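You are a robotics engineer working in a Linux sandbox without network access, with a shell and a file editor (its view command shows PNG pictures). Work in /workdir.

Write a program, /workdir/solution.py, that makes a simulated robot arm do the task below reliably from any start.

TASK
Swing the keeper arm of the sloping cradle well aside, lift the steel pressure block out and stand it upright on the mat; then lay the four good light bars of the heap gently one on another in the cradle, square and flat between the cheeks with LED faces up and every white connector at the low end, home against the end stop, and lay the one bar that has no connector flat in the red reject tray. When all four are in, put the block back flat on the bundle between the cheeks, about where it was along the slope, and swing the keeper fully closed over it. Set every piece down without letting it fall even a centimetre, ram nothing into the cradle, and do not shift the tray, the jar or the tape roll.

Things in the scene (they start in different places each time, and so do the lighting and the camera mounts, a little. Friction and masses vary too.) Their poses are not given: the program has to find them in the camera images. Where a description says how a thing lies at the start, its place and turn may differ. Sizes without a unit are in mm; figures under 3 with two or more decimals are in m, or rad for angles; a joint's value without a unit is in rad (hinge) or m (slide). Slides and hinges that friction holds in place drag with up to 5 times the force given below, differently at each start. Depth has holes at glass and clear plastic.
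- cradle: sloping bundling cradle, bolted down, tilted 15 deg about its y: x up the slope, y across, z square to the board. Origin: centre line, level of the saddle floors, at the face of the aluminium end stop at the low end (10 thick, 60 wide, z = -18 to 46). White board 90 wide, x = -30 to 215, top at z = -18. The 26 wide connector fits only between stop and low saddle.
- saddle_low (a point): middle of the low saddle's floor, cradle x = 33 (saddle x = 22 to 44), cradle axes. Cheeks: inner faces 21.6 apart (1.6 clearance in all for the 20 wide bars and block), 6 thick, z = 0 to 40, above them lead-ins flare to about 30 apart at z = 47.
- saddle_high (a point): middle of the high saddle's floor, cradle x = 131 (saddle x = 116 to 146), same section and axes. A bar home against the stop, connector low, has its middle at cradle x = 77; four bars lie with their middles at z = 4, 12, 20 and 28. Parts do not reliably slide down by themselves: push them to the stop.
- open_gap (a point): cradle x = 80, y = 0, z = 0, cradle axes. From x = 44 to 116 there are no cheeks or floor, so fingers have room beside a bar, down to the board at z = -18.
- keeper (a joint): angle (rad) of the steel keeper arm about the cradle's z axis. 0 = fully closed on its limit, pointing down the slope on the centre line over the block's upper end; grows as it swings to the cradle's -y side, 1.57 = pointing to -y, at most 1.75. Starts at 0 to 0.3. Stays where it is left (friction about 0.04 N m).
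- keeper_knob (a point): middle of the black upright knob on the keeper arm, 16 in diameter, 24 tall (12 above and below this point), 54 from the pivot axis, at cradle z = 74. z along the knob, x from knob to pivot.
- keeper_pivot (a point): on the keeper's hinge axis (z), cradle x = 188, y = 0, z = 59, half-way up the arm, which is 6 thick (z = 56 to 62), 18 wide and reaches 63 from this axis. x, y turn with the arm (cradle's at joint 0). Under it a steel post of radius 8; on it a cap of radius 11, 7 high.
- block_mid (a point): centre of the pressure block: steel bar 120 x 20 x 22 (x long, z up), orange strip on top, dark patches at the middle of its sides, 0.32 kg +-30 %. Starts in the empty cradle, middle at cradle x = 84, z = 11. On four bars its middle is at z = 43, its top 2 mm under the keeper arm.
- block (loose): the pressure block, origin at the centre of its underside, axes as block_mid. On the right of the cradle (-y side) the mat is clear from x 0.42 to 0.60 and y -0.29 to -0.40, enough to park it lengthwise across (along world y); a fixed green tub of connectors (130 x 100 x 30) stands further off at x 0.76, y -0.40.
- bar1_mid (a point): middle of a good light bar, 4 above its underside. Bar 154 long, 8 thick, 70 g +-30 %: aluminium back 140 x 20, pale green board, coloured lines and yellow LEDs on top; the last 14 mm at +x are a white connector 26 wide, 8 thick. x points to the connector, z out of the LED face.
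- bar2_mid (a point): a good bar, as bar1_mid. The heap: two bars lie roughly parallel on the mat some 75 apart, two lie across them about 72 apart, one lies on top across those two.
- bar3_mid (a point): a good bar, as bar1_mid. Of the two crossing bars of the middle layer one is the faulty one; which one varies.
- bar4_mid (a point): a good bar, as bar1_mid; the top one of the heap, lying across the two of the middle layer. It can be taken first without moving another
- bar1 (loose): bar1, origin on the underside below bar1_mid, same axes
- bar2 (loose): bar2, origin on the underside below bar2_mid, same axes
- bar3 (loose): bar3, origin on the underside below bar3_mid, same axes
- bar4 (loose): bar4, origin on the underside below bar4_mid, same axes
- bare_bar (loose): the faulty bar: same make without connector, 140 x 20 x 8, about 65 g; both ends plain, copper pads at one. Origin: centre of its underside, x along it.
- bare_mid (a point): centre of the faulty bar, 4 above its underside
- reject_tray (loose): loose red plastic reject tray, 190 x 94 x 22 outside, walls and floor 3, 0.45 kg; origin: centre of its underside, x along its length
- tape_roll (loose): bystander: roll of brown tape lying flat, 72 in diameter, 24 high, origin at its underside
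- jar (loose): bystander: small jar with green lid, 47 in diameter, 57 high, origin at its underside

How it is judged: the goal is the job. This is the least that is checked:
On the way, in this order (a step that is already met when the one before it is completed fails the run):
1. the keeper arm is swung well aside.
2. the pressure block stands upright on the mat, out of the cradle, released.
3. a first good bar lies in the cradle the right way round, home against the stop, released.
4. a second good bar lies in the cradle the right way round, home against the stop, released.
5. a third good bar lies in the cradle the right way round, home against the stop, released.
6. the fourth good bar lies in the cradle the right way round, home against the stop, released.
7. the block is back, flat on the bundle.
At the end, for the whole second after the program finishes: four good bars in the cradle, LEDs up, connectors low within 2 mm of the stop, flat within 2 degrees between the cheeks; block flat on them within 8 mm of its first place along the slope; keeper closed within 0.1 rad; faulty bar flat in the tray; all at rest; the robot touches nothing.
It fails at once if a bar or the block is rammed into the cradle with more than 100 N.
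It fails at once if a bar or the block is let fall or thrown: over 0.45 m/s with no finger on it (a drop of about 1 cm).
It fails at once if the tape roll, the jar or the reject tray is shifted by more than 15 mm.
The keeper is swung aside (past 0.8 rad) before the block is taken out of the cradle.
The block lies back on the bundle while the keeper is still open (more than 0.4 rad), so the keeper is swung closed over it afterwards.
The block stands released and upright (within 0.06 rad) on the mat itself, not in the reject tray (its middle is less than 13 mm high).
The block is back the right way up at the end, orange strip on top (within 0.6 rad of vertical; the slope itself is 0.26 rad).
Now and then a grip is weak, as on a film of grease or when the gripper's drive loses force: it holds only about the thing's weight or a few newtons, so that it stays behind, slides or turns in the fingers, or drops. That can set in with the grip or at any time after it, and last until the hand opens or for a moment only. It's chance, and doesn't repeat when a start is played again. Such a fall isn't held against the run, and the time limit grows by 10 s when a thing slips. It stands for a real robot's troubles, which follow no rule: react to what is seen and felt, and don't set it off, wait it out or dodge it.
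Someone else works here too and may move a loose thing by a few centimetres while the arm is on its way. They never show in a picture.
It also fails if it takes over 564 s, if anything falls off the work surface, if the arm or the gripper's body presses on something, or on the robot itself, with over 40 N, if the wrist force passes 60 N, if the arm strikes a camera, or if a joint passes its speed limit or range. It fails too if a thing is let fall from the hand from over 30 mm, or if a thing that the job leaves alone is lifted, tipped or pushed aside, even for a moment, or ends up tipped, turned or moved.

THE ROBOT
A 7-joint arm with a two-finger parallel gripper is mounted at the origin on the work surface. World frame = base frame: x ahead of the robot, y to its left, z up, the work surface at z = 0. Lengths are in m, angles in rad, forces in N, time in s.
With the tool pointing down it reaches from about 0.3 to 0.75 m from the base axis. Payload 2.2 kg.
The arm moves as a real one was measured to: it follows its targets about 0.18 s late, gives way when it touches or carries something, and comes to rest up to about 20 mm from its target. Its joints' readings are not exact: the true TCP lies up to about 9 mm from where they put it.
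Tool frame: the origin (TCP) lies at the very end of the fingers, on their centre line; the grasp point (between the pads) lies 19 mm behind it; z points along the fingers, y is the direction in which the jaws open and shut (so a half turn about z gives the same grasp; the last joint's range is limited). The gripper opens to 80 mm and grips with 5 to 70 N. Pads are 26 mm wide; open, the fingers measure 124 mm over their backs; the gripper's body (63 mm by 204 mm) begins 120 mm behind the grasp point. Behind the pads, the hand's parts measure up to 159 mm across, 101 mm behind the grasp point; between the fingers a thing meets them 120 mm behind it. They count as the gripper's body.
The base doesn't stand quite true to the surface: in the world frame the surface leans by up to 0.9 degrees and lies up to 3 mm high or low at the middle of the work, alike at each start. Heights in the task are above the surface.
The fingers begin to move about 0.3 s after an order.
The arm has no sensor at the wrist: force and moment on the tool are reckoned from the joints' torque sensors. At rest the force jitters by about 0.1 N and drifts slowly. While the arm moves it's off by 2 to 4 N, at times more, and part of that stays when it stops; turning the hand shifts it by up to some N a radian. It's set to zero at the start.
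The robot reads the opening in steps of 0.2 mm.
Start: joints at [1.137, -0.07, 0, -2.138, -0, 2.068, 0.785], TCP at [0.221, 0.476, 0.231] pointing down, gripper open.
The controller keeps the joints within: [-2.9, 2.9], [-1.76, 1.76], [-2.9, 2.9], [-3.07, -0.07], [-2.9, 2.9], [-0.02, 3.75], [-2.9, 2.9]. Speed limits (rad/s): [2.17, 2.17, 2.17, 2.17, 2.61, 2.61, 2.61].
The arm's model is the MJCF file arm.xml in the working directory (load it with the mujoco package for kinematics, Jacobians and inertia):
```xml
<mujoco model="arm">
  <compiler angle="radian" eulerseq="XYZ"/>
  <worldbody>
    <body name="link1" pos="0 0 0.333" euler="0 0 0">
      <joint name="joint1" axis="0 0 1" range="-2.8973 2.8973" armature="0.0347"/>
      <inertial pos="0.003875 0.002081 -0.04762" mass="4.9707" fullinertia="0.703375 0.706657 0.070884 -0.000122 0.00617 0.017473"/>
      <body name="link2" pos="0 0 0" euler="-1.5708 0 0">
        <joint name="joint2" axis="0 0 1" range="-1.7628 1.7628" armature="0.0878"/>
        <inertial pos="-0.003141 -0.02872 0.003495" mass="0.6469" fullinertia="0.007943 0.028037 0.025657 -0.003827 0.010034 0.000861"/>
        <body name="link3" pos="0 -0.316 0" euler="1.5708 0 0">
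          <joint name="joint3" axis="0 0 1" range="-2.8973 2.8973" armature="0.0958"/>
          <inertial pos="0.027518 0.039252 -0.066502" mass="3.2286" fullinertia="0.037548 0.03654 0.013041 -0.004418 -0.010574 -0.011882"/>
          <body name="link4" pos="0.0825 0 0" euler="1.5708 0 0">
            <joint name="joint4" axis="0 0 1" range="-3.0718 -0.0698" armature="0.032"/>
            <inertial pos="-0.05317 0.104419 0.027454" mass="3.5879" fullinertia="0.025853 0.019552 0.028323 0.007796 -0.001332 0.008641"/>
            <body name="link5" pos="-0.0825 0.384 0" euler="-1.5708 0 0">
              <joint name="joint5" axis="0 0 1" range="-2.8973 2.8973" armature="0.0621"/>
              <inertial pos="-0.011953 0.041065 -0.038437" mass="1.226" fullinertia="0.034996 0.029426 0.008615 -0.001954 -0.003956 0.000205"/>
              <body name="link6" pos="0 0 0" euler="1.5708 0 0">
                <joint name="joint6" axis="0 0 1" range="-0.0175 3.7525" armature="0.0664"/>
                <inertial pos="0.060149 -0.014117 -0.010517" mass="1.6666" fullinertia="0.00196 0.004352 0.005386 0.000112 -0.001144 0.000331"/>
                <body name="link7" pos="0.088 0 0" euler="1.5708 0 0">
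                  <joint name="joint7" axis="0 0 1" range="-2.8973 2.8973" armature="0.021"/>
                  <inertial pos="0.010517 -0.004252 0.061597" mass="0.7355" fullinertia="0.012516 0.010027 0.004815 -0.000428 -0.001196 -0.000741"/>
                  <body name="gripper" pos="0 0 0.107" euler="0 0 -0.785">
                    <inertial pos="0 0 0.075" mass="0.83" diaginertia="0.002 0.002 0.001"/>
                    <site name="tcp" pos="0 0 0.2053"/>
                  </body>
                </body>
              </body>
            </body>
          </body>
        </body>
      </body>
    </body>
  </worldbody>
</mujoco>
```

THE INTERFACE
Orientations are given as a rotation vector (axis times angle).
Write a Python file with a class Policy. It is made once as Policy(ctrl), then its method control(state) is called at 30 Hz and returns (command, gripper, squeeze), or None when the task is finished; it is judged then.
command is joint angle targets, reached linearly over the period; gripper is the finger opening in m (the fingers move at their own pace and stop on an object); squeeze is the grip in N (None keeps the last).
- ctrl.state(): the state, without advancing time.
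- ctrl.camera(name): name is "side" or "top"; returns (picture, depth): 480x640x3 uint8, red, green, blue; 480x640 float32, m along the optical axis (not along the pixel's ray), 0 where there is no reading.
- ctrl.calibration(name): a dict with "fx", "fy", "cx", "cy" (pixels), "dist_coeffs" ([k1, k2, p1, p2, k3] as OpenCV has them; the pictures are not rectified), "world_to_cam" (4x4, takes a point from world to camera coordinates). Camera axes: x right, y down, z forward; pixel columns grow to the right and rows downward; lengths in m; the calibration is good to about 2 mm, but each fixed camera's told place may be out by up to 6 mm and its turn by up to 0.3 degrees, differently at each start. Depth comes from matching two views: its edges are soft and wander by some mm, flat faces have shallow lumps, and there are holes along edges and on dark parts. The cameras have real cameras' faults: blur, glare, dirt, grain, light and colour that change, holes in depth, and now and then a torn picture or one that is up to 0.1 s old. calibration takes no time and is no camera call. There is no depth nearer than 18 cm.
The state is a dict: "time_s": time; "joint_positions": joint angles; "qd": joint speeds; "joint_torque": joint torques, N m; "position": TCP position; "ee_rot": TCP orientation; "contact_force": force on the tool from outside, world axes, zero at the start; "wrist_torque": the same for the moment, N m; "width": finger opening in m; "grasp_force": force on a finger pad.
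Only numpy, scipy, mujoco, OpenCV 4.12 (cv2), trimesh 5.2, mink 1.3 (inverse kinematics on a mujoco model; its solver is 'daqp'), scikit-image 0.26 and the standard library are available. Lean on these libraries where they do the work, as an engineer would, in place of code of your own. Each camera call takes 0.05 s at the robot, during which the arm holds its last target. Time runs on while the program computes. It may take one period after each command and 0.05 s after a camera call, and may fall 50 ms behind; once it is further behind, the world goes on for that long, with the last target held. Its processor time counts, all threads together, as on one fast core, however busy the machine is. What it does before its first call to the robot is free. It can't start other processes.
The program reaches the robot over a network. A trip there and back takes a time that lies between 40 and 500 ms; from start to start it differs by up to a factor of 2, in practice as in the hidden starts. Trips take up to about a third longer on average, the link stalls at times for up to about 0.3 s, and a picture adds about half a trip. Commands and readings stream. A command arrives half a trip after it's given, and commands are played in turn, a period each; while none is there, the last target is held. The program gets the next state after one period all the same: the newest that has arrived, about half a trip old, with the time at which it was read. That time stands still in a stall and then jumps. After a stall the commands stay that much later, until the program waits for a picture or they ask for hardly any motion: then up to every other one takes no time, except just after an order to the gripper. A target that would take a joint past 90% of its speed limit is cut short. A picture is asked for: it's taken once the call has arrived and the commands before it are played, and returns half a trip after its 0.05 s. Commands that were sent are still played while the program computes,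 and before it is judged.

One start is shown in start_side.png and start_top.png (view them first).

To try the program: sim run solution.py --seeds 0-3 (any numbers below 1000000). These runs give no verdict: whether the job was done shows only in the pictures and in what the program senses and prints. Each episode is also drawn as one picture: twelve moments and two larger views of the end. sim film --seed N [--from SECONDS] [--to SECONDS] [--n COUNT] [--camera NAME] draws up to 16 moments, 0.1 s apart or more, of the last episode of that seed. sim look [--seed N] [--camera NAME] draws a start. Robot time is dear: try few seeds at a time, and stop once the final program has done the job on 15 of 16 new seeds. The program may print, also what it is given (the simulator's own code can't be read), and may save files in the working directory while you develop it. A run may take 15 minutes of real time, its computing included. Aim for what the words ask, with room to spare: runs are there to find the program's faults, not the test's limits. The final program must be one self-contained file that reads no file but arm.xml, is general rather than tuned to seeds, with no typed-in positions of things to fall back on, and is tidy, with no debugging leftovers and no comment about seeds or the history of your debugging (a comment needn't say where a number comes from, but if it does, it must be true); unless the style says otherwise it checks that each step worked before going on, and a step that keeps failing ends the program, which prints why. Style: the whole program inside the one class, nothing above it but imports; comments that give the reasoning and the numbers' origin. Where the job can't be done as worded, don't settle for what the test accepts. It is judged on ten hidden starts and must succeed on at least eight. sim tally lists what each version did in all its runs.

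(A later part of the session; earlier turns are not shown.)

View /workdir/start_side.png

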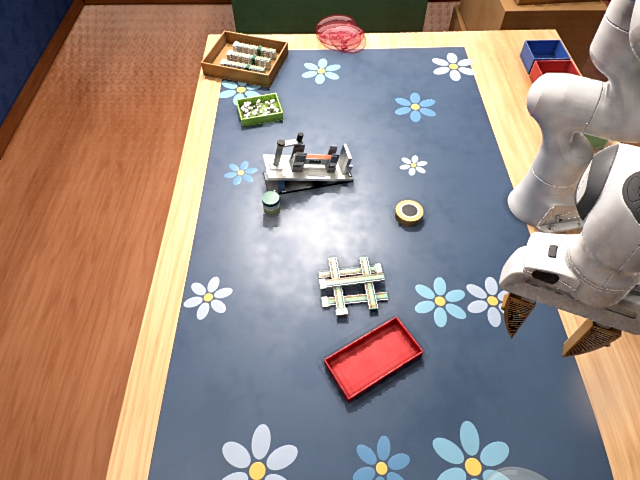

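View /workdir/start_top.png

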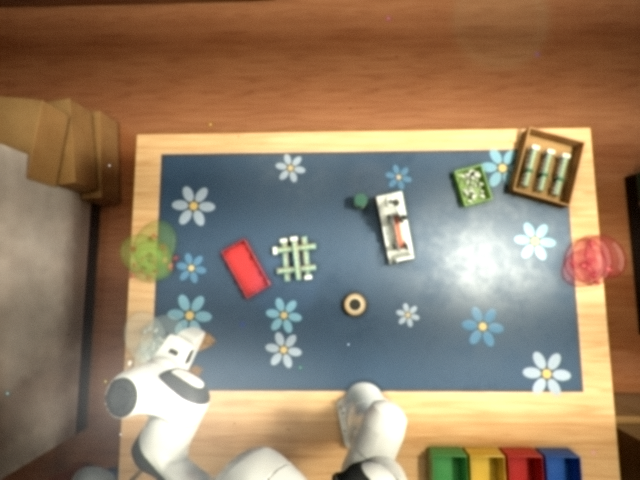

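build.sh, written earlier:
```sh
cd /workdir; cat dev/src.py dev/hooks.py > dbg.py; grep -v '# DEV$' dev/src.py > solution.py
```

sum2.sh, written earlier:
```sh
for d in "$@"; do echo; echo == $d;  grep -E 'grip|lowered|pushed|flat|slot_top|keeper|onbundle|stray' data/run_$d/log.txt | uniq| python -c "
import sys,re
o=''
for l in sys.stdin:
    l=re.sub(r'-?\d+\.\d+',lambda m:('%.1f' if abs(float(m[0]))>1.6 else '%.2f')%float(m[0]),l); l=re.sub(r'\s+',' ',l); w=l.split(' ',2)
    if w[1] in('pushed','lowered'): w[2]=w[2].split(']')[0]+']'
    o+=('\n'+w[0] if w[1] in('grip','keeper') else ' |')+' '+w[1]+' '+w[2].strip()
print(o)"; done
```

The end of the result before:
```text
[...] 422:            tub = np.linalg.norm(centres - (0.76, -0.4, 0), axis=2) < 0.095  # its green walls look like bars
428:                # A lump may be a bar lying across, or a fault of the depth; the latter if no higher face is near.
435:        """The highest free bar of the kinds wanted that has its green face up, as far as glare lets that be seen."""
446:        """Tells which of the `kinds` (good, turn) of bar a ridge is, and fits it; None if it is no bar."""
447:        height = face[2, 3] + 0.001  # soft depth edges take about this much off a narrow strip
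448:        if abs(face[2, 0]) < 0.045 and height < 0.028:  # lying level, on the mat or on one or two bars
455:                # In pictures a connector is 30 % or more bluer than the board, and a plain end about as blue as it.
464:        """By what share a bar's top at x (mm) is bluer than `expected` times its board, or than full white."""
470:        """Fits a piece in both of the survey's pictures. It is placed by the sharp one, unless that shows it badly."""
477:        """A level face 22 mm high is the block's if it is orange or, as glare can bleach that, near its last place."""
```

```bash
cd /workdir && cat > /tmp/e.py <<'E'
from dev.ed import *
sub('dev/src.py',("is more than 1.5 times as red as green; some","is far redder than green, and some"),
("# In pictures a connector is 30 % or more bluer than the board, and a plain end about as blue as it.","# In pictures a connector is mostly over 30 % bluer than the board, a plain end about as blue as it."),
("to about 0.05 rad by depth","to about 0.1 rad by depth"))
E
python - < /tmp/e.py; sh dev/build.sh; awk 'length>120{print FILENAME":"FNR": "length}' solution.py; md5sum solution.py; sim run solution.py --seeds 24-27 2>&1;  sim run solution.py --seeds 28-31 2>&1
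```

```text
a8ef286f972357446c7feeab7f1f3a3a  solution.py
seed 24: ran (335.42 s, 8.03 s of it while the program computed)
  peaks (forces smoothed over 0.04 s; joint_speed as a share of its limit): {'wrist_N': 8.95, 'joint_speed': 0.66}
  printed:
    At 109 s: the grip feels weak; gripping again.
    At 172 s: the wrist cannot turn this bar round in one go.
    Done.
seed 25: ran (306.88 s, 7.76 s of it while the program computed)
  peaks (forces smoothed over 0.04 s; joint_speed as a share of its limit): {'wrist_N': 8.58, 'joint_speed': 0.68}
  printed:
    Done.
seed 26: ran (325.92 s, 8.41 s of it while the program computed)
  peaks (forces smoothed over 0.04 s; joint_speed as a share of its limit): {'wrist_N': 8.55, 'joint_speed': 0.64}
  printed:
    At 67 s: the piece slipped out of the fingers.
    At 124 s: the grip feels weak; gripping again.
    At 190 s: the grip feels weak; gripping again.
    Done.
seed 27: ran (319.81 s, 7.62 s of it while the program computed)
  peaks (forces smoothed over 0.04 s; joint_speed as a share of its limit): {'wrist_N': 8.78, 'joint_speed': 0.68}
  printed:
    Done.
seed 24 drawn, picture: /workdir/pics/film_56_24.png
seed 25 drawn, picture: /workdir/pics/film_56_25.png
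seed 26 drawn, picture: /workdir/pics/film_56_26.png
seed 27 drawn, picture: /workdir/pics/film_56_27.png
4 run
seed 28: ran (323.05 s, 6.52 s of it while the program computed)
  peaks (forces smoothed over 0.04 s; joint_speed as a share of its limit): {'wrist_N': 9.82, 'joint_speed': 0.69}
  printed:
    Done.
seed 29: ran (293.41 s, 6.8 s of it while the program computed)
  peaks (forces smoothed over 0.04 s; joint_speed as a share of its limit): {'wrist_N': 8.22, 'joint_speed': 0.65}
  printed:
    At 134 s: the grip feels weak; gripping again.
    Done.
seed 30: ran (433.8 s, 9.7 s of it while the program computed)
  peaks (forces smoothed over 0.04 s; joint_speed as a share of its limit): {'wrist_N': 9.42, 'joint_speed': 0.7}
  printed:
    At 101 s: the piece is not where it was seen.
    At 119 s: the piece slipped out of the fingers.
    At 309 s: the piece is not where it was seen.
    At 366 s: the piece keeps catching on its way down.
    Done.
seed 31: ran (412.05 s, 8.37 s of it while the program computed)
  peaks (forces smoothed over 0.04 s; joint_speed as a share of its limit): {'wrist_N': 11.07, 'joint_speed': 0.62}
  printed:
    Giving up: the block will not go back on the bundle.
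seed 28 drawn, picture: /workdir/pics/film_60_28.png
seed 29 drawn, picture: /workdir/pics/film_60_29.png
seed 30 drawn, picture: /workdir/pics/film_60_30.png
seed 31 drawn, picture: /workdir/pics/film_60_31.png
4 run
```

```bash
cd /workdir && sim film --seed 31 --from 270 --to 412 --n 1 --camera side; sim film --seed 30 --from 433 --n 1 --camera side; ls -t pics | head -3; sim run dbg.py --seeds 30,31 2>&1 | grep -v '    fr '
```

View /workdir/pics/film_60_31.png

```text
picture: /workdir/pics/part_0_31.png
picture: /workdir/pics/part_1_30.png
part_1_30.png
part_0_31.png
film_60_31.png
seed 30: ran (369.26 s, 10.25 s of it while the program computed)
  peaks (forces smoothed over 0.04 s; joint_speed as a share of its limit): {'wrist_N': 11.55, 'joint_speed': 0.68}
  printed:
    ID 7492
    At 102 s: the piece is not where it was seen.
    At 179 s: the bar was not felt to meet the stop.
    At 309 s: the piece is not where it was seen.
    Done.
seed 31: ran (359.57 s, 9.43 s of it while the program computed)
  peaks (forces smoothed over 0.04 s; joint_speed as a share of its limit): {'wrist_N': 11.16, 'joint_speed': 0.63}
  printed:
    ID 4973
    At 281 s: the piece is not where it was seen.
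    At 294 s: the piece is not where it was seen.
    At 308 s: the piece is not where it was seen.
    At 321 s: the piece is not where it was seen.
    Giving up: the block will not go back on the bundle.
seed 30 drawn, picture: /workdir/pics/film_62_30.png
seed 31 drawn, picture: /workdir/pics/film_62_31.png
2 run
```

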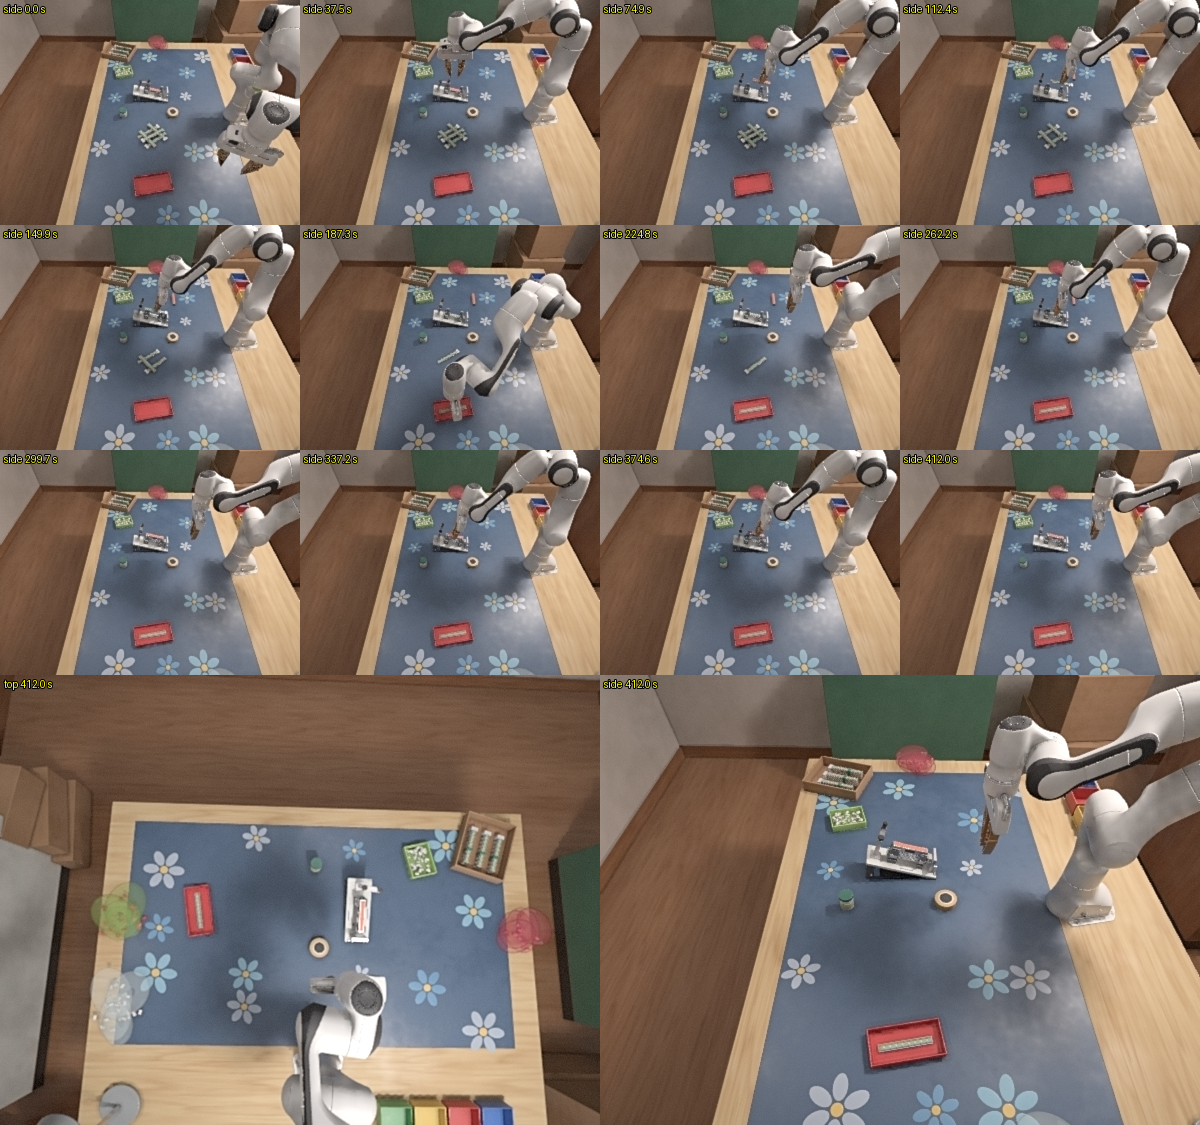

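```bash
cd /workdir && sh dev/sum2.sh 4973 7492; grep -E 'block|hover|onbundle' data/run_4973/log.txt | cut -c1-140; grep -E ' bar |block|hover|onbundle|closed' data/run_7492/log.txt | cut -c1-140; cat > /tmp/a.py <<'E'
import sys; sys.path.insert(0,'dev')
from view import *
R=rd('4973'); R=[r for r in R if r[0]=='fit' and (r[1] in('block','onbundle') or r[1]=='grip' and not 90<r[2]<270 or r[1]=='hover' and r[2]>270)]
R2=[r for r in rd('7492') if r[0]=='fit' and r[1] in ('grip','hover','block','onbundle') and (r[2]>300 or r[2]<120)]
sheet(R+R2,size=(70,64),sc=5,cols=6)
E
python /tmp/a.py
```

View /workdir/o.png

```text

== 4973
 | slot_top 0.08 21.0
40.0 keeper 0.15 0.20 0.89
49.5 keeper hand [180.4 -53.7 67.4] [-5.5 0.13 -0.35]
57.2 keeper 1.38 1.39 1
79.4 grip [ 1.11 -0.42 -29.9] 0.70 1 | lowered [-1.04 0.20 0.50]
114.7 grip [-0.68 -1.34 24.9] 0.73 0.80 | lowered [-1.45 -0.18 0.67] | pushed 5 [ 1.53 -0.20 0.47] | pushed 9 [ 1.9 -0.24 0.34] | slot_top 0.08 7.0 | lowered [-0.04 0.29 0.45]
178.6 grip [-2.7 -1.40 34.5] 0.72 0.60 | lowered [-2.3 -0.07 0.80 ] | pushed 5 [ 3.1 -0.50 0.50] | pushed 9 [ 3.9 -0.53 0.38] | slot_top 0.08 15.3
212.4 grip [-2.1 -0.19 0.65 ] 0.76 0.80 | lowered [-2.1 0.10 0.59] | pushed 5 [3.1 0.01 0.42] | pushed 9 [ 4.3 -0.03 0.32] | pushed 13 [ 4.6 -0.09 0.20] | slot_top 0.08 23.1
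253.3 grip [-3.0 -0.69 13.6] 0.78 0.80 | lowered [-2.1 0.03 0.64] | pushed 5 [1.9 0.32 0.47 ] | pushed 9 [3.5 0.30 0.35 ] | pushed 13 [3.8 0.24 0.22] | slot_top 0.08 30.7 | slot_top 0.08 30.8 | slot_top 0.08 30.3 | slot_top 0.08 29.9 | slot_top 0.08 30.2
343.8 grip [ -7.3 -0.23 -45.2] 0.90 1 | lowered [-0.06 0.16 2.4] | slot_top 0.08 52.1 | onbundle 0.08 0.09 0.93

== 7492
 | slot_top 0.08 21.4
39.7 keeper 0.06 0.06 0.80
49.3 keeper hand [185.2 -54.3 66.9] [-3.2 -0.16 -0.40]
56.9 keeper 1.45 1.48 1
77.7 grip [-1.52 1.6 -6.2] 0.97 1 | lowered [ 1.7 -0.12 0.14] | slot_top 0.08 -16.2 | slot_top 0.06 -16.0 | slot_top 0.08 -16.2 | slot_top 0.10 -14.7
127.7 grip [-2.3 -3.1 -6.7] 0.71 0.83 | lowered [-1.51 -0.21 0.62] | pushed 5 [ 1.05 -0.17 0.56] | pushed 9 [ 2.5 -0.10 0.42] | pushed 13 [ 2.7 -0.17 0.34] | slot_top 0.08 8.0
165.0 grip [ 1.19 -0.84 5.2] 0.76 0.83 | grip2 [1.53 0.64 5.1] 0.76 0.83 | lowered [-2.0 -0.30 3.2] | flattened [-3.2 -0.05 -0.76] | pushed 5 [13.1 -0.59 -5.7] | slot_top 0.08 15.6 | pushed 5 [ 1.53 0.09 -0.13] | pushed 9 [ 1.9 -0.04 -0.29] | slot_top 0.08 15.4 | lowered [-0.13 0.37 -0.05]
253.1 grip [-1.33 -2.8 -1.21] 0.77 0.83 | lowered [-1.9 -0.13 0.49] | pushed 5 [2.0 0.24 0.50] | pushed 9 [2.4 0.14 0.35] | slot_top 0.08 23.0
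285.7 grip [ 0.52 -2.8 2.4] 0.80 0.83 | lowered [-1.8 -0.25 0.52] | pushed 5 [ 1.6 -0.15 0.49] | pushed 9 [ 2.0 -0.28 0.32] | slot_top 0.08 32.0 | slot_top 0.08 32.2
332.6 grip [-4.5 2.6 1.32] 1 1 | lowered [0.87 0.21 4.7 ] | lowered [1.27 0.20 0.49] | slot_top 0.08 54.4 | onbundle 0.08 0.08 0.97
349.3 keeper 1.45 1.48 1
359.9 keeper hand [136.1 1.10 65.9] [-1.6 -3.7 1.42]
367.4 keeper -0.02 -0.02 0.90 | slot_top 0.08 53.8
95.9 block [ 0.354 -0.338  0.   ] [ 0.352 -0.344  0.021] [0.841 0.667 1.    1.   ]
103.0 hover [ 0.246 -0.261  1.878] 0.8182 1
141.1 hover [ 0.967 -0.046  1.863] 0.8769 1
169.1 hover [-0.131 -0.015  3.414] 0.8876 1
202.9 hover [-0.048 -0.102 -4.701] 1 1
241.7 hover [ 0.548 -0.103 -1.124] 0.987 1
275.2 block [ 0.354 -0.338  0.   ] [ 0.354 -0.34   0.021] [0.864 0.667 1.    1.   ]
281.0 hover [ 5.425 -4.04   2.456] 0.8 0.6667
289.8 block [ 0.349 -0.332  0.   ] [ 0.354 -0.344  0.02 ] [0.956 0.667 1.    1.   ]
294.5 hover [ 11.553   0.925 -11.333] 0.7805 0.6667
303.1 block [ 0.354 -0.338  0.   ] [ 0.354 -0.342  0.02 ] [0.841 0.667 1.    1.   ]
308.1 hover [ 5.587 -4.153  5.652] 0.7907 0.6667
316.8 block [ 0.349 -0.331  0.   ] [ 0.352 -0.34   0.021] [0.956 0.667 1.    1.   ]
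321.1 hover [ 11.598   0.974 -10.288] 0.7561 0.6667
329.9 block [ 0.349 -0.332  0.   ] [ 0.354 -0.344  0.021] [0.956 0.667 1.    1.   ]
357.8 onbundle 0.07531 0.08502 0.9265
5.0 bar True [0.646 0.126 0.016] 0.1788 0.02218 [2.342 3.911 1.895] [0.624 0.167 0.805 1.   ]
64.5 closed [-0.499 -0.429  3.223] 0.01775 49.99
95.9 block [ 0.574 -0.408  0.   ] [ 0.576 -0.416  0.023] [1.    1.    0.518 0.333]
95.9 bar True [0.646 0.126 0.016] 0.1795 0.02297 [1.886 3.824 1.803] [0.632 0.167 0.793 1.   ]
102.5 hover [1.272 0.33  3.193] 0.6321 0
111.1 bar True [0.646 0.126 0.016] 0.1793 0.02241 [2.2   3.813 1.833] [0.624 0.167 0.78  1.   ]
120.7 closed [-0.113  0.195  0.916] 0.01739 30
149.4 bar True [0.682 0.134 0.008] 1.723 0.01615 [2.325 3.664 1.408] [0.61  0.    0.812 1.   ]
154.7 hover [-4.651  0.033  0.646] 0.6139 0
159.0 closed [0.276 0.181 0.717] 0.01739 30
194.6 closed [ 0.904 -0.217  0.79 ] 0.01555 30
205.3 bar False [0.611 0.13  0.008] -1.391 0.01565 [1.508 1.373 3.415] [0.656 0.    0.819 1.   ]
210.6 hover [4.635 0.314 0.509] 0.7407 0
214.7 closed [ 0.027 -0.074  0.87 ] 0.01537 30
233.2 bar True [0.65  0.167 0.   ] 0.06179 0.008505 [2.676 4.489] [0.61  0.5   0.987 1.   ]
240.6 hover [ 0.111 -0.169 -3.295] 0.6449 0.3333
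244.8 closed [-0.394  0.226  0.788] 0.01537 30
270.8 bar True [0.648 0.093 0.   ] -3.033 0.00807 [3.718 2.304] [0.522 0.    0.988 1.   ]
275.9 hover [-4.514 -0.751  1.516] 0.5596 0
280.1 closed [ 0.196 -0.263  0.868] 0.01537 30
302.7 block [ 0.574 -0.409  0.   ] [ 0.574 -0.416  0.022] [1.    1.    0.607 0.667]
309.0 hover [0. 0. 0.] 0 0
318.2 block [ 0.575 -0.409  0.   ] [ 0.574 -0.414  0.022] [1.    1.    0.828 0.667]
326.8 closed [-1.245  0.606  2.785] 0.01665 49.87
349.3 onbundle 0.08004 0.08246 0.9706
```

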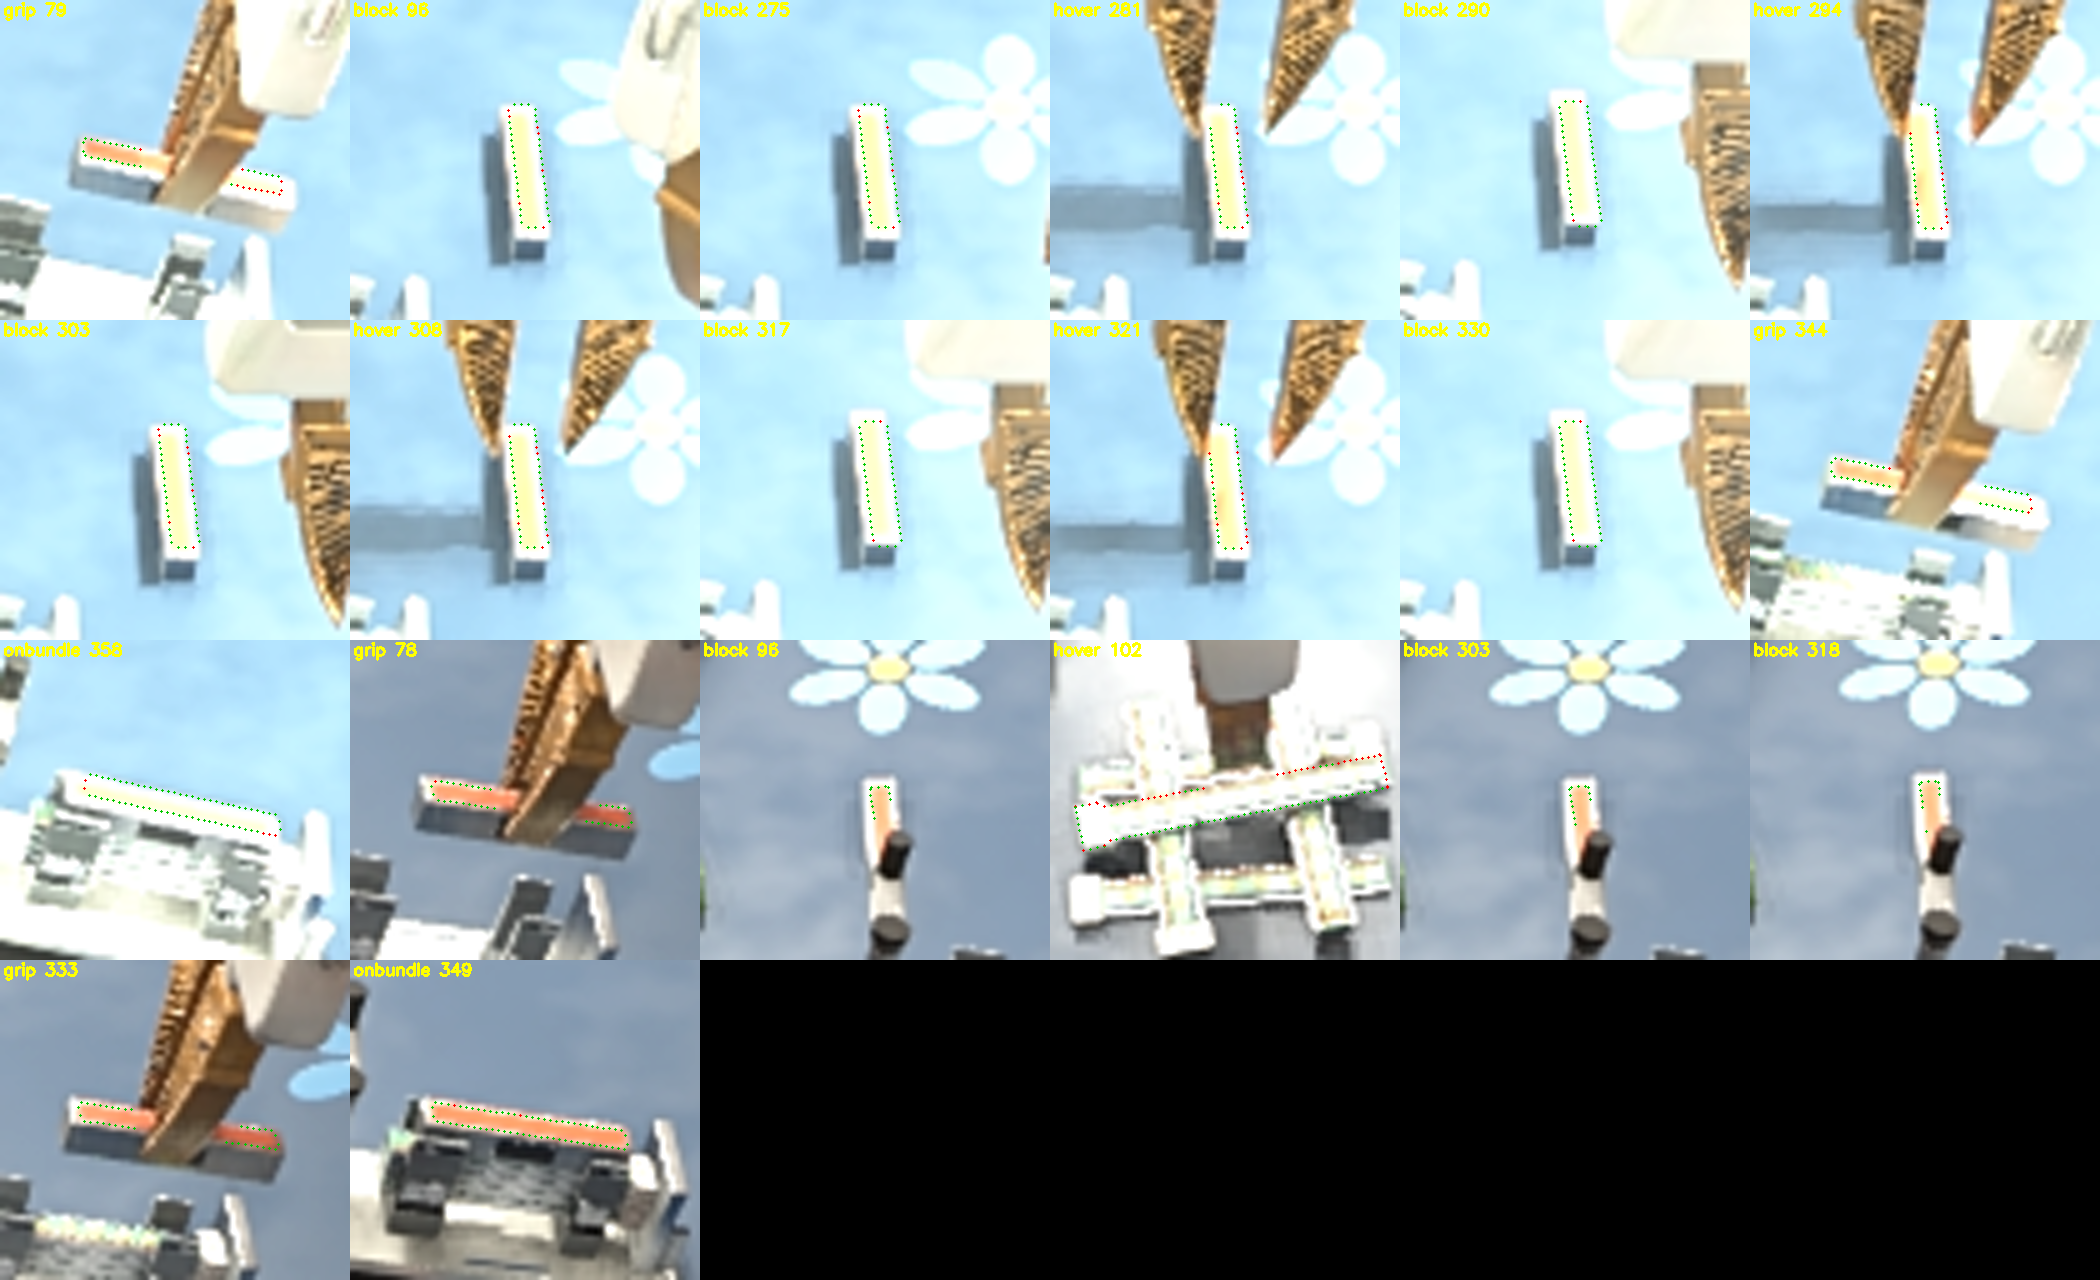

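```bash
cd /workdir && cat > /tmp/a.py <<'E'
import sys; sys.path.insert(0,'dev')
from view import *
np.set_printoptions(precision=2,suppress=True,linewidth=190)
shades={'raw':lambda v:v.rgb[...,0]-v.rgb[...,2],'clip':lambda v:np.maximum(v.rgb[...,0]-v.rgb[...,2],0),'soft':lambda v:np.maximum(v.rgb[...,0]-v.rgb[...,2],-10)}
for i in '4973 7492 3917 4524 7716 4384 5937 7595 7287 4826 7356 5886 5349 6870 6095'.split():
    P=load_policy(i); S=surveys(i); R=rd(i); print(i)
    L=[r[1] for r in R if r[0]=='st']; PP=pics(i); T=[r[2] for r in R if r[0]=='fit' and r[1]=='grip']
    for nm,sh in list(shades.items())[:2]:
        o=''
        P.use(S[3]); f=[F for F,c in P.faces() if .014<F[2,3]<.028 and F[1,3]<-.2 and abs(F[2,0])<.15][0]
        b=P.block(P.frame((*f[:2,3],0),P.heading(f))); b.image=sh; fs=P.locate(b); o+=' mat '+' '.join('%.2f %.1f'%(x.support,x.end_support) for x in fs)+str((fs[0].pose-fs[1].pose)[:2,3]*1e3)
        P.use(S[-1 if i=='4973' else -2]); b=P.block(P.slot@P.frame((.084,0,.032))); b.image=sh; fs=P.locate(b); o+=' bundle '+' '.join('%.2f %.1f x%.1f'%(x.support,x.end_support,P.apply(np.linalg.inv(P.slot),x.pose[:3,3])[0]*1e3) for x in fs)
        for t in T[0],T[-1]:
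            p=min(PP,key=lambda p:abs(p[3]['time_s']-t)); l=min(L,key=lambda l:abs(l['time_s']-t)); H=P.tool_frame(l['act'])@P.FLIP; P.hand=lambda:H
            P.ctrl.q['side']=[(p[1],p[2])]; P.held=b=P.block(None); b.image=sh; b.grip=P.frame((0,0,-.003)); P.notes=[]; P.check_grip(); a=P.notes[0][0]; o+=' grip %s %.2f %.1f'%(a[1].round(1),a[2],a[3]); del P.hand
        print('  ',nm,o)
trace(rd('7492'),333,343)
E
OMP_NUM_THREADS=1 python /tmp/a.py
```

View /workdir/o2.png

```text
4973
   raw  mat 0.86 0.7 1.00 1.0[-4.177 -6.18 ] bundle 0.93 1.0 x75.4 0.83 0.0 x80.2 grip [  1.5  -0.3 -30. ] 0.70 1.0 grip [ -8.3  -0.4 -48.1] 0.93 1.0
   clip  mat 0.98 1.0 1.00 1.0[-0.974 -1.152] bundle 0.96 1.0 x81.6 0.83 0.0 x80.2 grip [ 1.7  1.8 -2.2] 0.57 1.0 grip [ -0.    2.3 -17.6] 0.80 1.0
7492
   raw  mat 1.00 1.0 0.60 0.3[-1.41  7.33] bundle 1.00 1.0 x80.0 1.00 1.0 x81.0 grip [-0.9  1.9 -6.2] 0.97 1.0 grip [-5.8  2.4  0.2] 1.00 1.0
   clip  mat 1.00 1.0 0.81 0.0[0.416 2.924] bundle 1.00 1.0 x80.1 1.00 1.0 x81.0 grip [-0.6  2.2 -6.5] 1.00 1.0 grip [-5.4  2.6  0.7] 1.00 1.0
3917
   raw  mat 0.89 1.0 0.19 0.3[-5.218 -6.946] bundle 0.97 1.0 x82.0 0.00 0.0 x58.0 grip [-0.9  1.7 -8.4] 0.98 1.0 grip [-2.4  2.8 -3.8] 1.00 1.0
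   clip  mat 1.00 1.0 0.47 0.0[-5.427 -6.129] bundle 1.00 1.0 x81.9 0.00 0.0 x58.0 grip [-1.2  2.4 -5.2] 1.00 1.0 grip [-3.1  3.1 -4.8] 1.00 1.0
4524
   raw  mat 0.95 0.7 0.00 0.0[-10.687  -8.58 ] bundle 0.99 0.7 x81.5 0.88 1.0 x83.1 grip [-2.5  1.9  6.7] 0.95 0.7 grip [-4.4  2.1 -6.1] 0.91 0.3
   clip  mat 0.98 0.7 0.00 0.0[ -2.662 -22.44 ] bundle 0.99 0.7 x81.8 0.88 1.0 x83.1 grip [-2.4  2.1  2. ] 0.95 0.7 grip [-4.5  2.3 -6.7] 0.91 0.3
7716
   raw  mat 1.00 1.0 0.77 0.0[0.554 3.884] bundle 1.00 1.0 x82.0 0.97 1.0 x83.0 grip [-2.5  0.  -0.8] 1.00 1.0 grip [ -6.1   1.4 -19.8] 1.00 1.0
   clip  mat 1.00 1.0 0.79 0.0[0.618 3.381] bundle 1.00 1.0 x82.0 0.97 1.0 x83.0 grip [-2.4  0.1  0.1] 1.00 1.0 grip [ -5.6   1.5 -19.6] 1.00 1.0
4384
   raw  mat 1.00 1.0 0.95 0.7[ 3.22  -3.416] bundle 0.99 0.7 x81.6 1.00 1.0 x82.2 grip [-2.1  0.2 -2.9] 1.00 1.0 grip [0.1 1.1 0.6] 1.00 1.0
   clip  mat 0.98 0.7 0.95 0.7[ 3.132 -3.183] bundle 0.99 0.7 x81.5 1.00 1.0 x82.2 grip [-1.6  0.5  1.6] 1.00 1.0 grip [0.2 1.3 1.7] 1.00 1.0
5937
   raw  mat 0.95 1.0 0.98 0.7[0.121 1.036] bundle 0.94 0.7 x83.9 0.95 0.7 x84.5 grip [ 1.1  0.5 -3.5] 0.89 0.3 grip [-0.4  1.4 -5.2] 0.86 0.7
   clip  mat 1.00 1.0 0.96 0.7[0.139 1.432] bundle 0.94 0.7 x83.6 0.95 0.7 x84.5 grip [ 1.   0.9 -4.6] 0.94 0.7 grip [-0.6  1.9 -7.8] 0.91 0.7
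7595
Traceback (most recent call last):
  File "/tmp/a.py", line 10, in <module>
    P.use(S[3]); f=[F for F,c in P.faces() if .014<F[2,3]<.028 and F[1,3]<-.2 and abs(F[2,0])<.15][0]
                   ~~~~~~~~~~~~~~~~~~~~~~~~~~~~~~~~~~~~~~~~~~~~~~~~~~~~~~~~~~~~~~~~~~~~~~~~~~~~~~~^^^
IndexError: list index out of range
```

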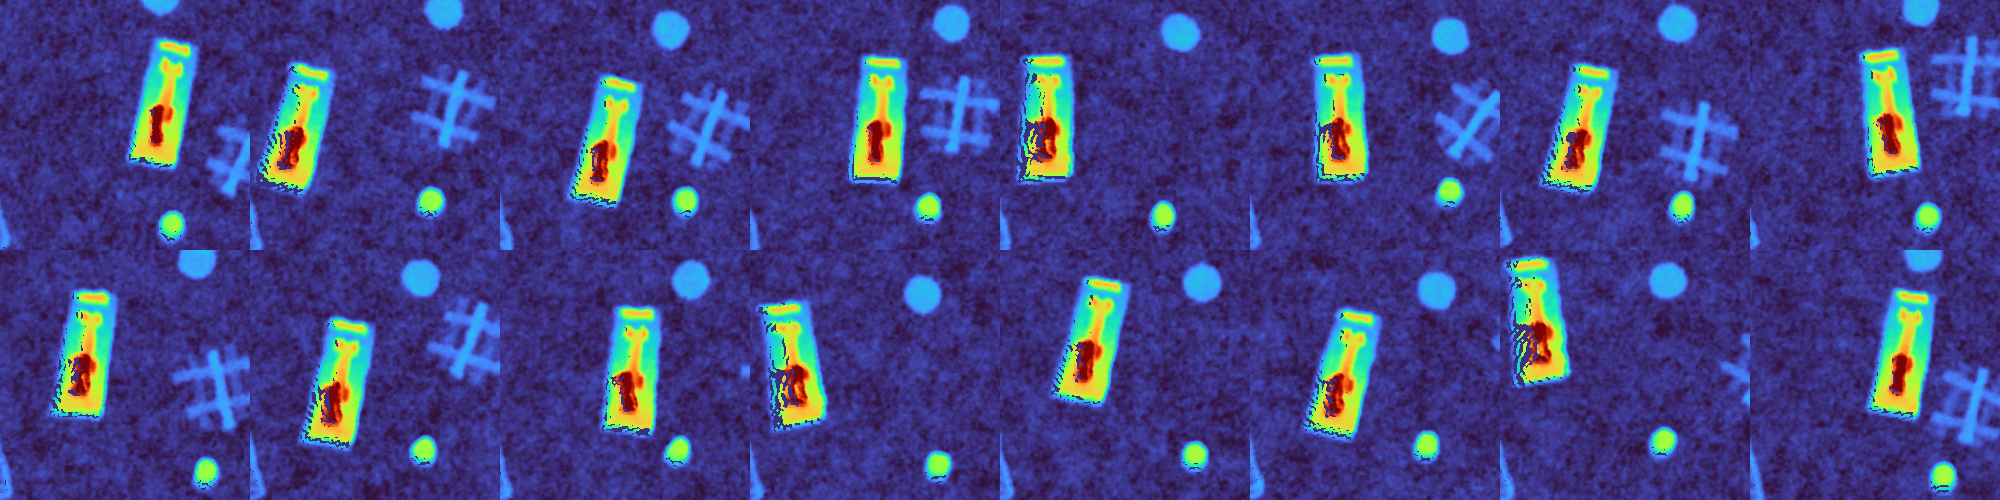

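```bash
cd /workdir && grep -h spot data/run_*/log.txt; sed -i "s/'4973 7492 3917 4524 7716 4384 5937 7595/'7595/; s/F\[1,3\]<-.2 and/c[0]>c[1] and/" /tmp/a.py; OMP_NUM_THREADS=1 python /tmp/a.py
```

View /workdir/o2.png

```text
55.6 spot [ 0.448 -0.352  0.   ]
72.7 spot [ 0.448 -0.352  0.   ]
59.6 spot [ 0.4  -0.36  0.  ]
57.5 spot [ 0.424 -0.368  0.   ]
55.2 spot [ 0.416 -0.384  0.   ]
54.6 spot [ 0.368 -0.384  0.   ]
57.8 spot [ 0.448 -0.36   0.   ]
57.2 spot [ 0.352 -0.344  0.   ]
59.0 spot [ 0.36 -0.32  0.  ]
61.6 spot [ 0.384 -0.328  0.   ]
55.9 spot [ 0.448 -0.384  0.   ]
59.8 spot [ 0.344 -0.288  0.   ]
51.4 spot [ 0.352 -0.392  0.   ]
55.4 spot [ 0.552 -0.416  0.   ]
59.7 spot [ 0.376 -0.384  0.   ]
56.9 spot [ 0.576 -0.416  0.   ]
52.8 spot [ 0.504 -0.128  0.   ]
55.4 spot [ 0.448 -0.352  0.   ]
7595
   raw  mat 1.00 1.0 1.00 1.0[-0.039  0.064] bundle 1.00 1.0 x81.5 0.80 0.7 x81.7 grip [ 0.3  2.3 -0.8] 1.00 1.0 grip [0.9 3.2 0.6] 1.00 1.0
   clip  mat 1.00 1.0 1.00 1.0[0.363 0.219] bundle 1.00 1.0 x81.3 0.80 0.7 x81.7 grip [0.7 3.  0.4] 1.00 1.0 grip [ 1.2  4.  -0.1] 1.00 1.0
7287
   raw  mat 1.00 1.0 1.00 1.0[ 0.611 -1.131] bundle 1.00 1.0 x83.0 0.80 1.0 x85.2 grip [-1.7  1.4 -0.1] 1.00 1.0 grip [ -4.6   0.5 -17.7] 1.00 1.0
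   clip  mat 1.00 1.0 0.98 1.0[ 1.339 -2.421] bundle 1.00 1.0 x84.2 0.80 1.0 x85.2 grip [-1.2  1.8  1.5] 1.00 1.0 grip [ -3.9   1.  -14.9] 1.00 1.0
4826
   raw  mat 1.00 1.0 0.98 1.0[ 0.213 -0.606] bundle 0.99 1.0 x84.3 0.83 0.7 x77.5 grip [ 1.1  3.3 -5.2] 0.98 1.0 grip [4.5 3.1 8.6] 0.98 1.0
   clip  mat 1.00 1.0 0.95 0.7[-3.489 -0.678] bundle 1.00 1.0 x84.3 0.72 0.0 x80.1 grip [ 0.8  3.9 -6. ] 1.00 1.0 grip [4.2 3.6 6.7] 1.00 1.0
7356
   raw  mat 1.00 1.0 1.00 1.0[0.053 1.   ] bundle 1.00 1.0 x84.4 1.00 1.0 x84.4 grip [-1.   1.4  3.7] 1.00 1.0 grip [ 1.5  2.3 10.1] 0.98 0.7
   clip  mat 1.00 1.0 1.00 1.0[-0.056  1.207] bundle 1.00 1.0 x84.2 1.00 1.0 x84.4 grip [-0.8  1.7  4.8] 1.00 1.0 grip [ 2.1  2.6 12.6] 1.00 1.0
5886
   raw  mat 1.00 1.0 1.00 1.0[0.904 0.885] bundle 1.00 1.0 x82.7 1.00 1.0 x82.1 grip [-0.1 -0.1  5.9] 1.00 1.0 grip [-1.8  1.1  2.6] 1.00 1.0
   clip  mat 1.00 1.0 1.00 1.0[0.95  0.182] bundle 1.00 1.0 x82.4 1.00 1.0 x82.1 grip [-0.2  0.4  3.2] 1.00 1.0 grip [-1.9  1.3  3.3] 1.00 1.0
5349
   raw  mat 1.00 1.0 1.00 1.0[ 0.379 -0.191] bundle 1.00 1.0 x83.3 1.00 1.0 x82.3 grip [-0.1  1.5  4.2] 1.00 1.0 grip [-1.3  2.6 -1.2] 0.97 1.0
   clip  mat 1.00 1.0 1.00 1.0[0.512 1.029] bundle 1.00 1.0 x83.5 1.00 1.0 x82.3 grip [0.5 1.7 3.3] 1.00 1.0 grip [-0.5  2.8 -1.7] 1.00 1.0
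6870
   raw  mat 0.80 0.7 0.98 0.7[ 0.057 -1.997] bundle 1.00 1.0 x84.5 0.97 0.7 x84.1 grip [ 0.4  3.9 -9.1] 0.97 1.0 grip [ 2.2  4.5 12.3] 1.00 1.0
   clip  mat 1.00 1.0 1.00 1.0[-0.131  2.075] bundle 1.00 1.0 x85.2 0.97 0.7 x84.1 grip [ 0.8  4.3 -9.1] 1.00 1.0 grip [3.3 4.9 9.8] 1.00 1.0
6095
   raw  mat 1.00 1.0 0.98 1.0[1.137 2.104] bundle 1.00 1.0 x82.8 1.00 1.0 x83.9 grip [-0.9  1.1  1.7] 1.00 1.0 grip [-3.4  1.8 -1.7] 1.00 1.0
   clip  mat 1.00 1.0 1.00 1.0[1.094 2.516] bundle 1.00 1.0 x82.8 1.00 1.0 x83.9 grip [-0.9  1.3  1. ] 1.00 1.0 grip [-2.9  2.1 -2.5] 1.00 1.0
```

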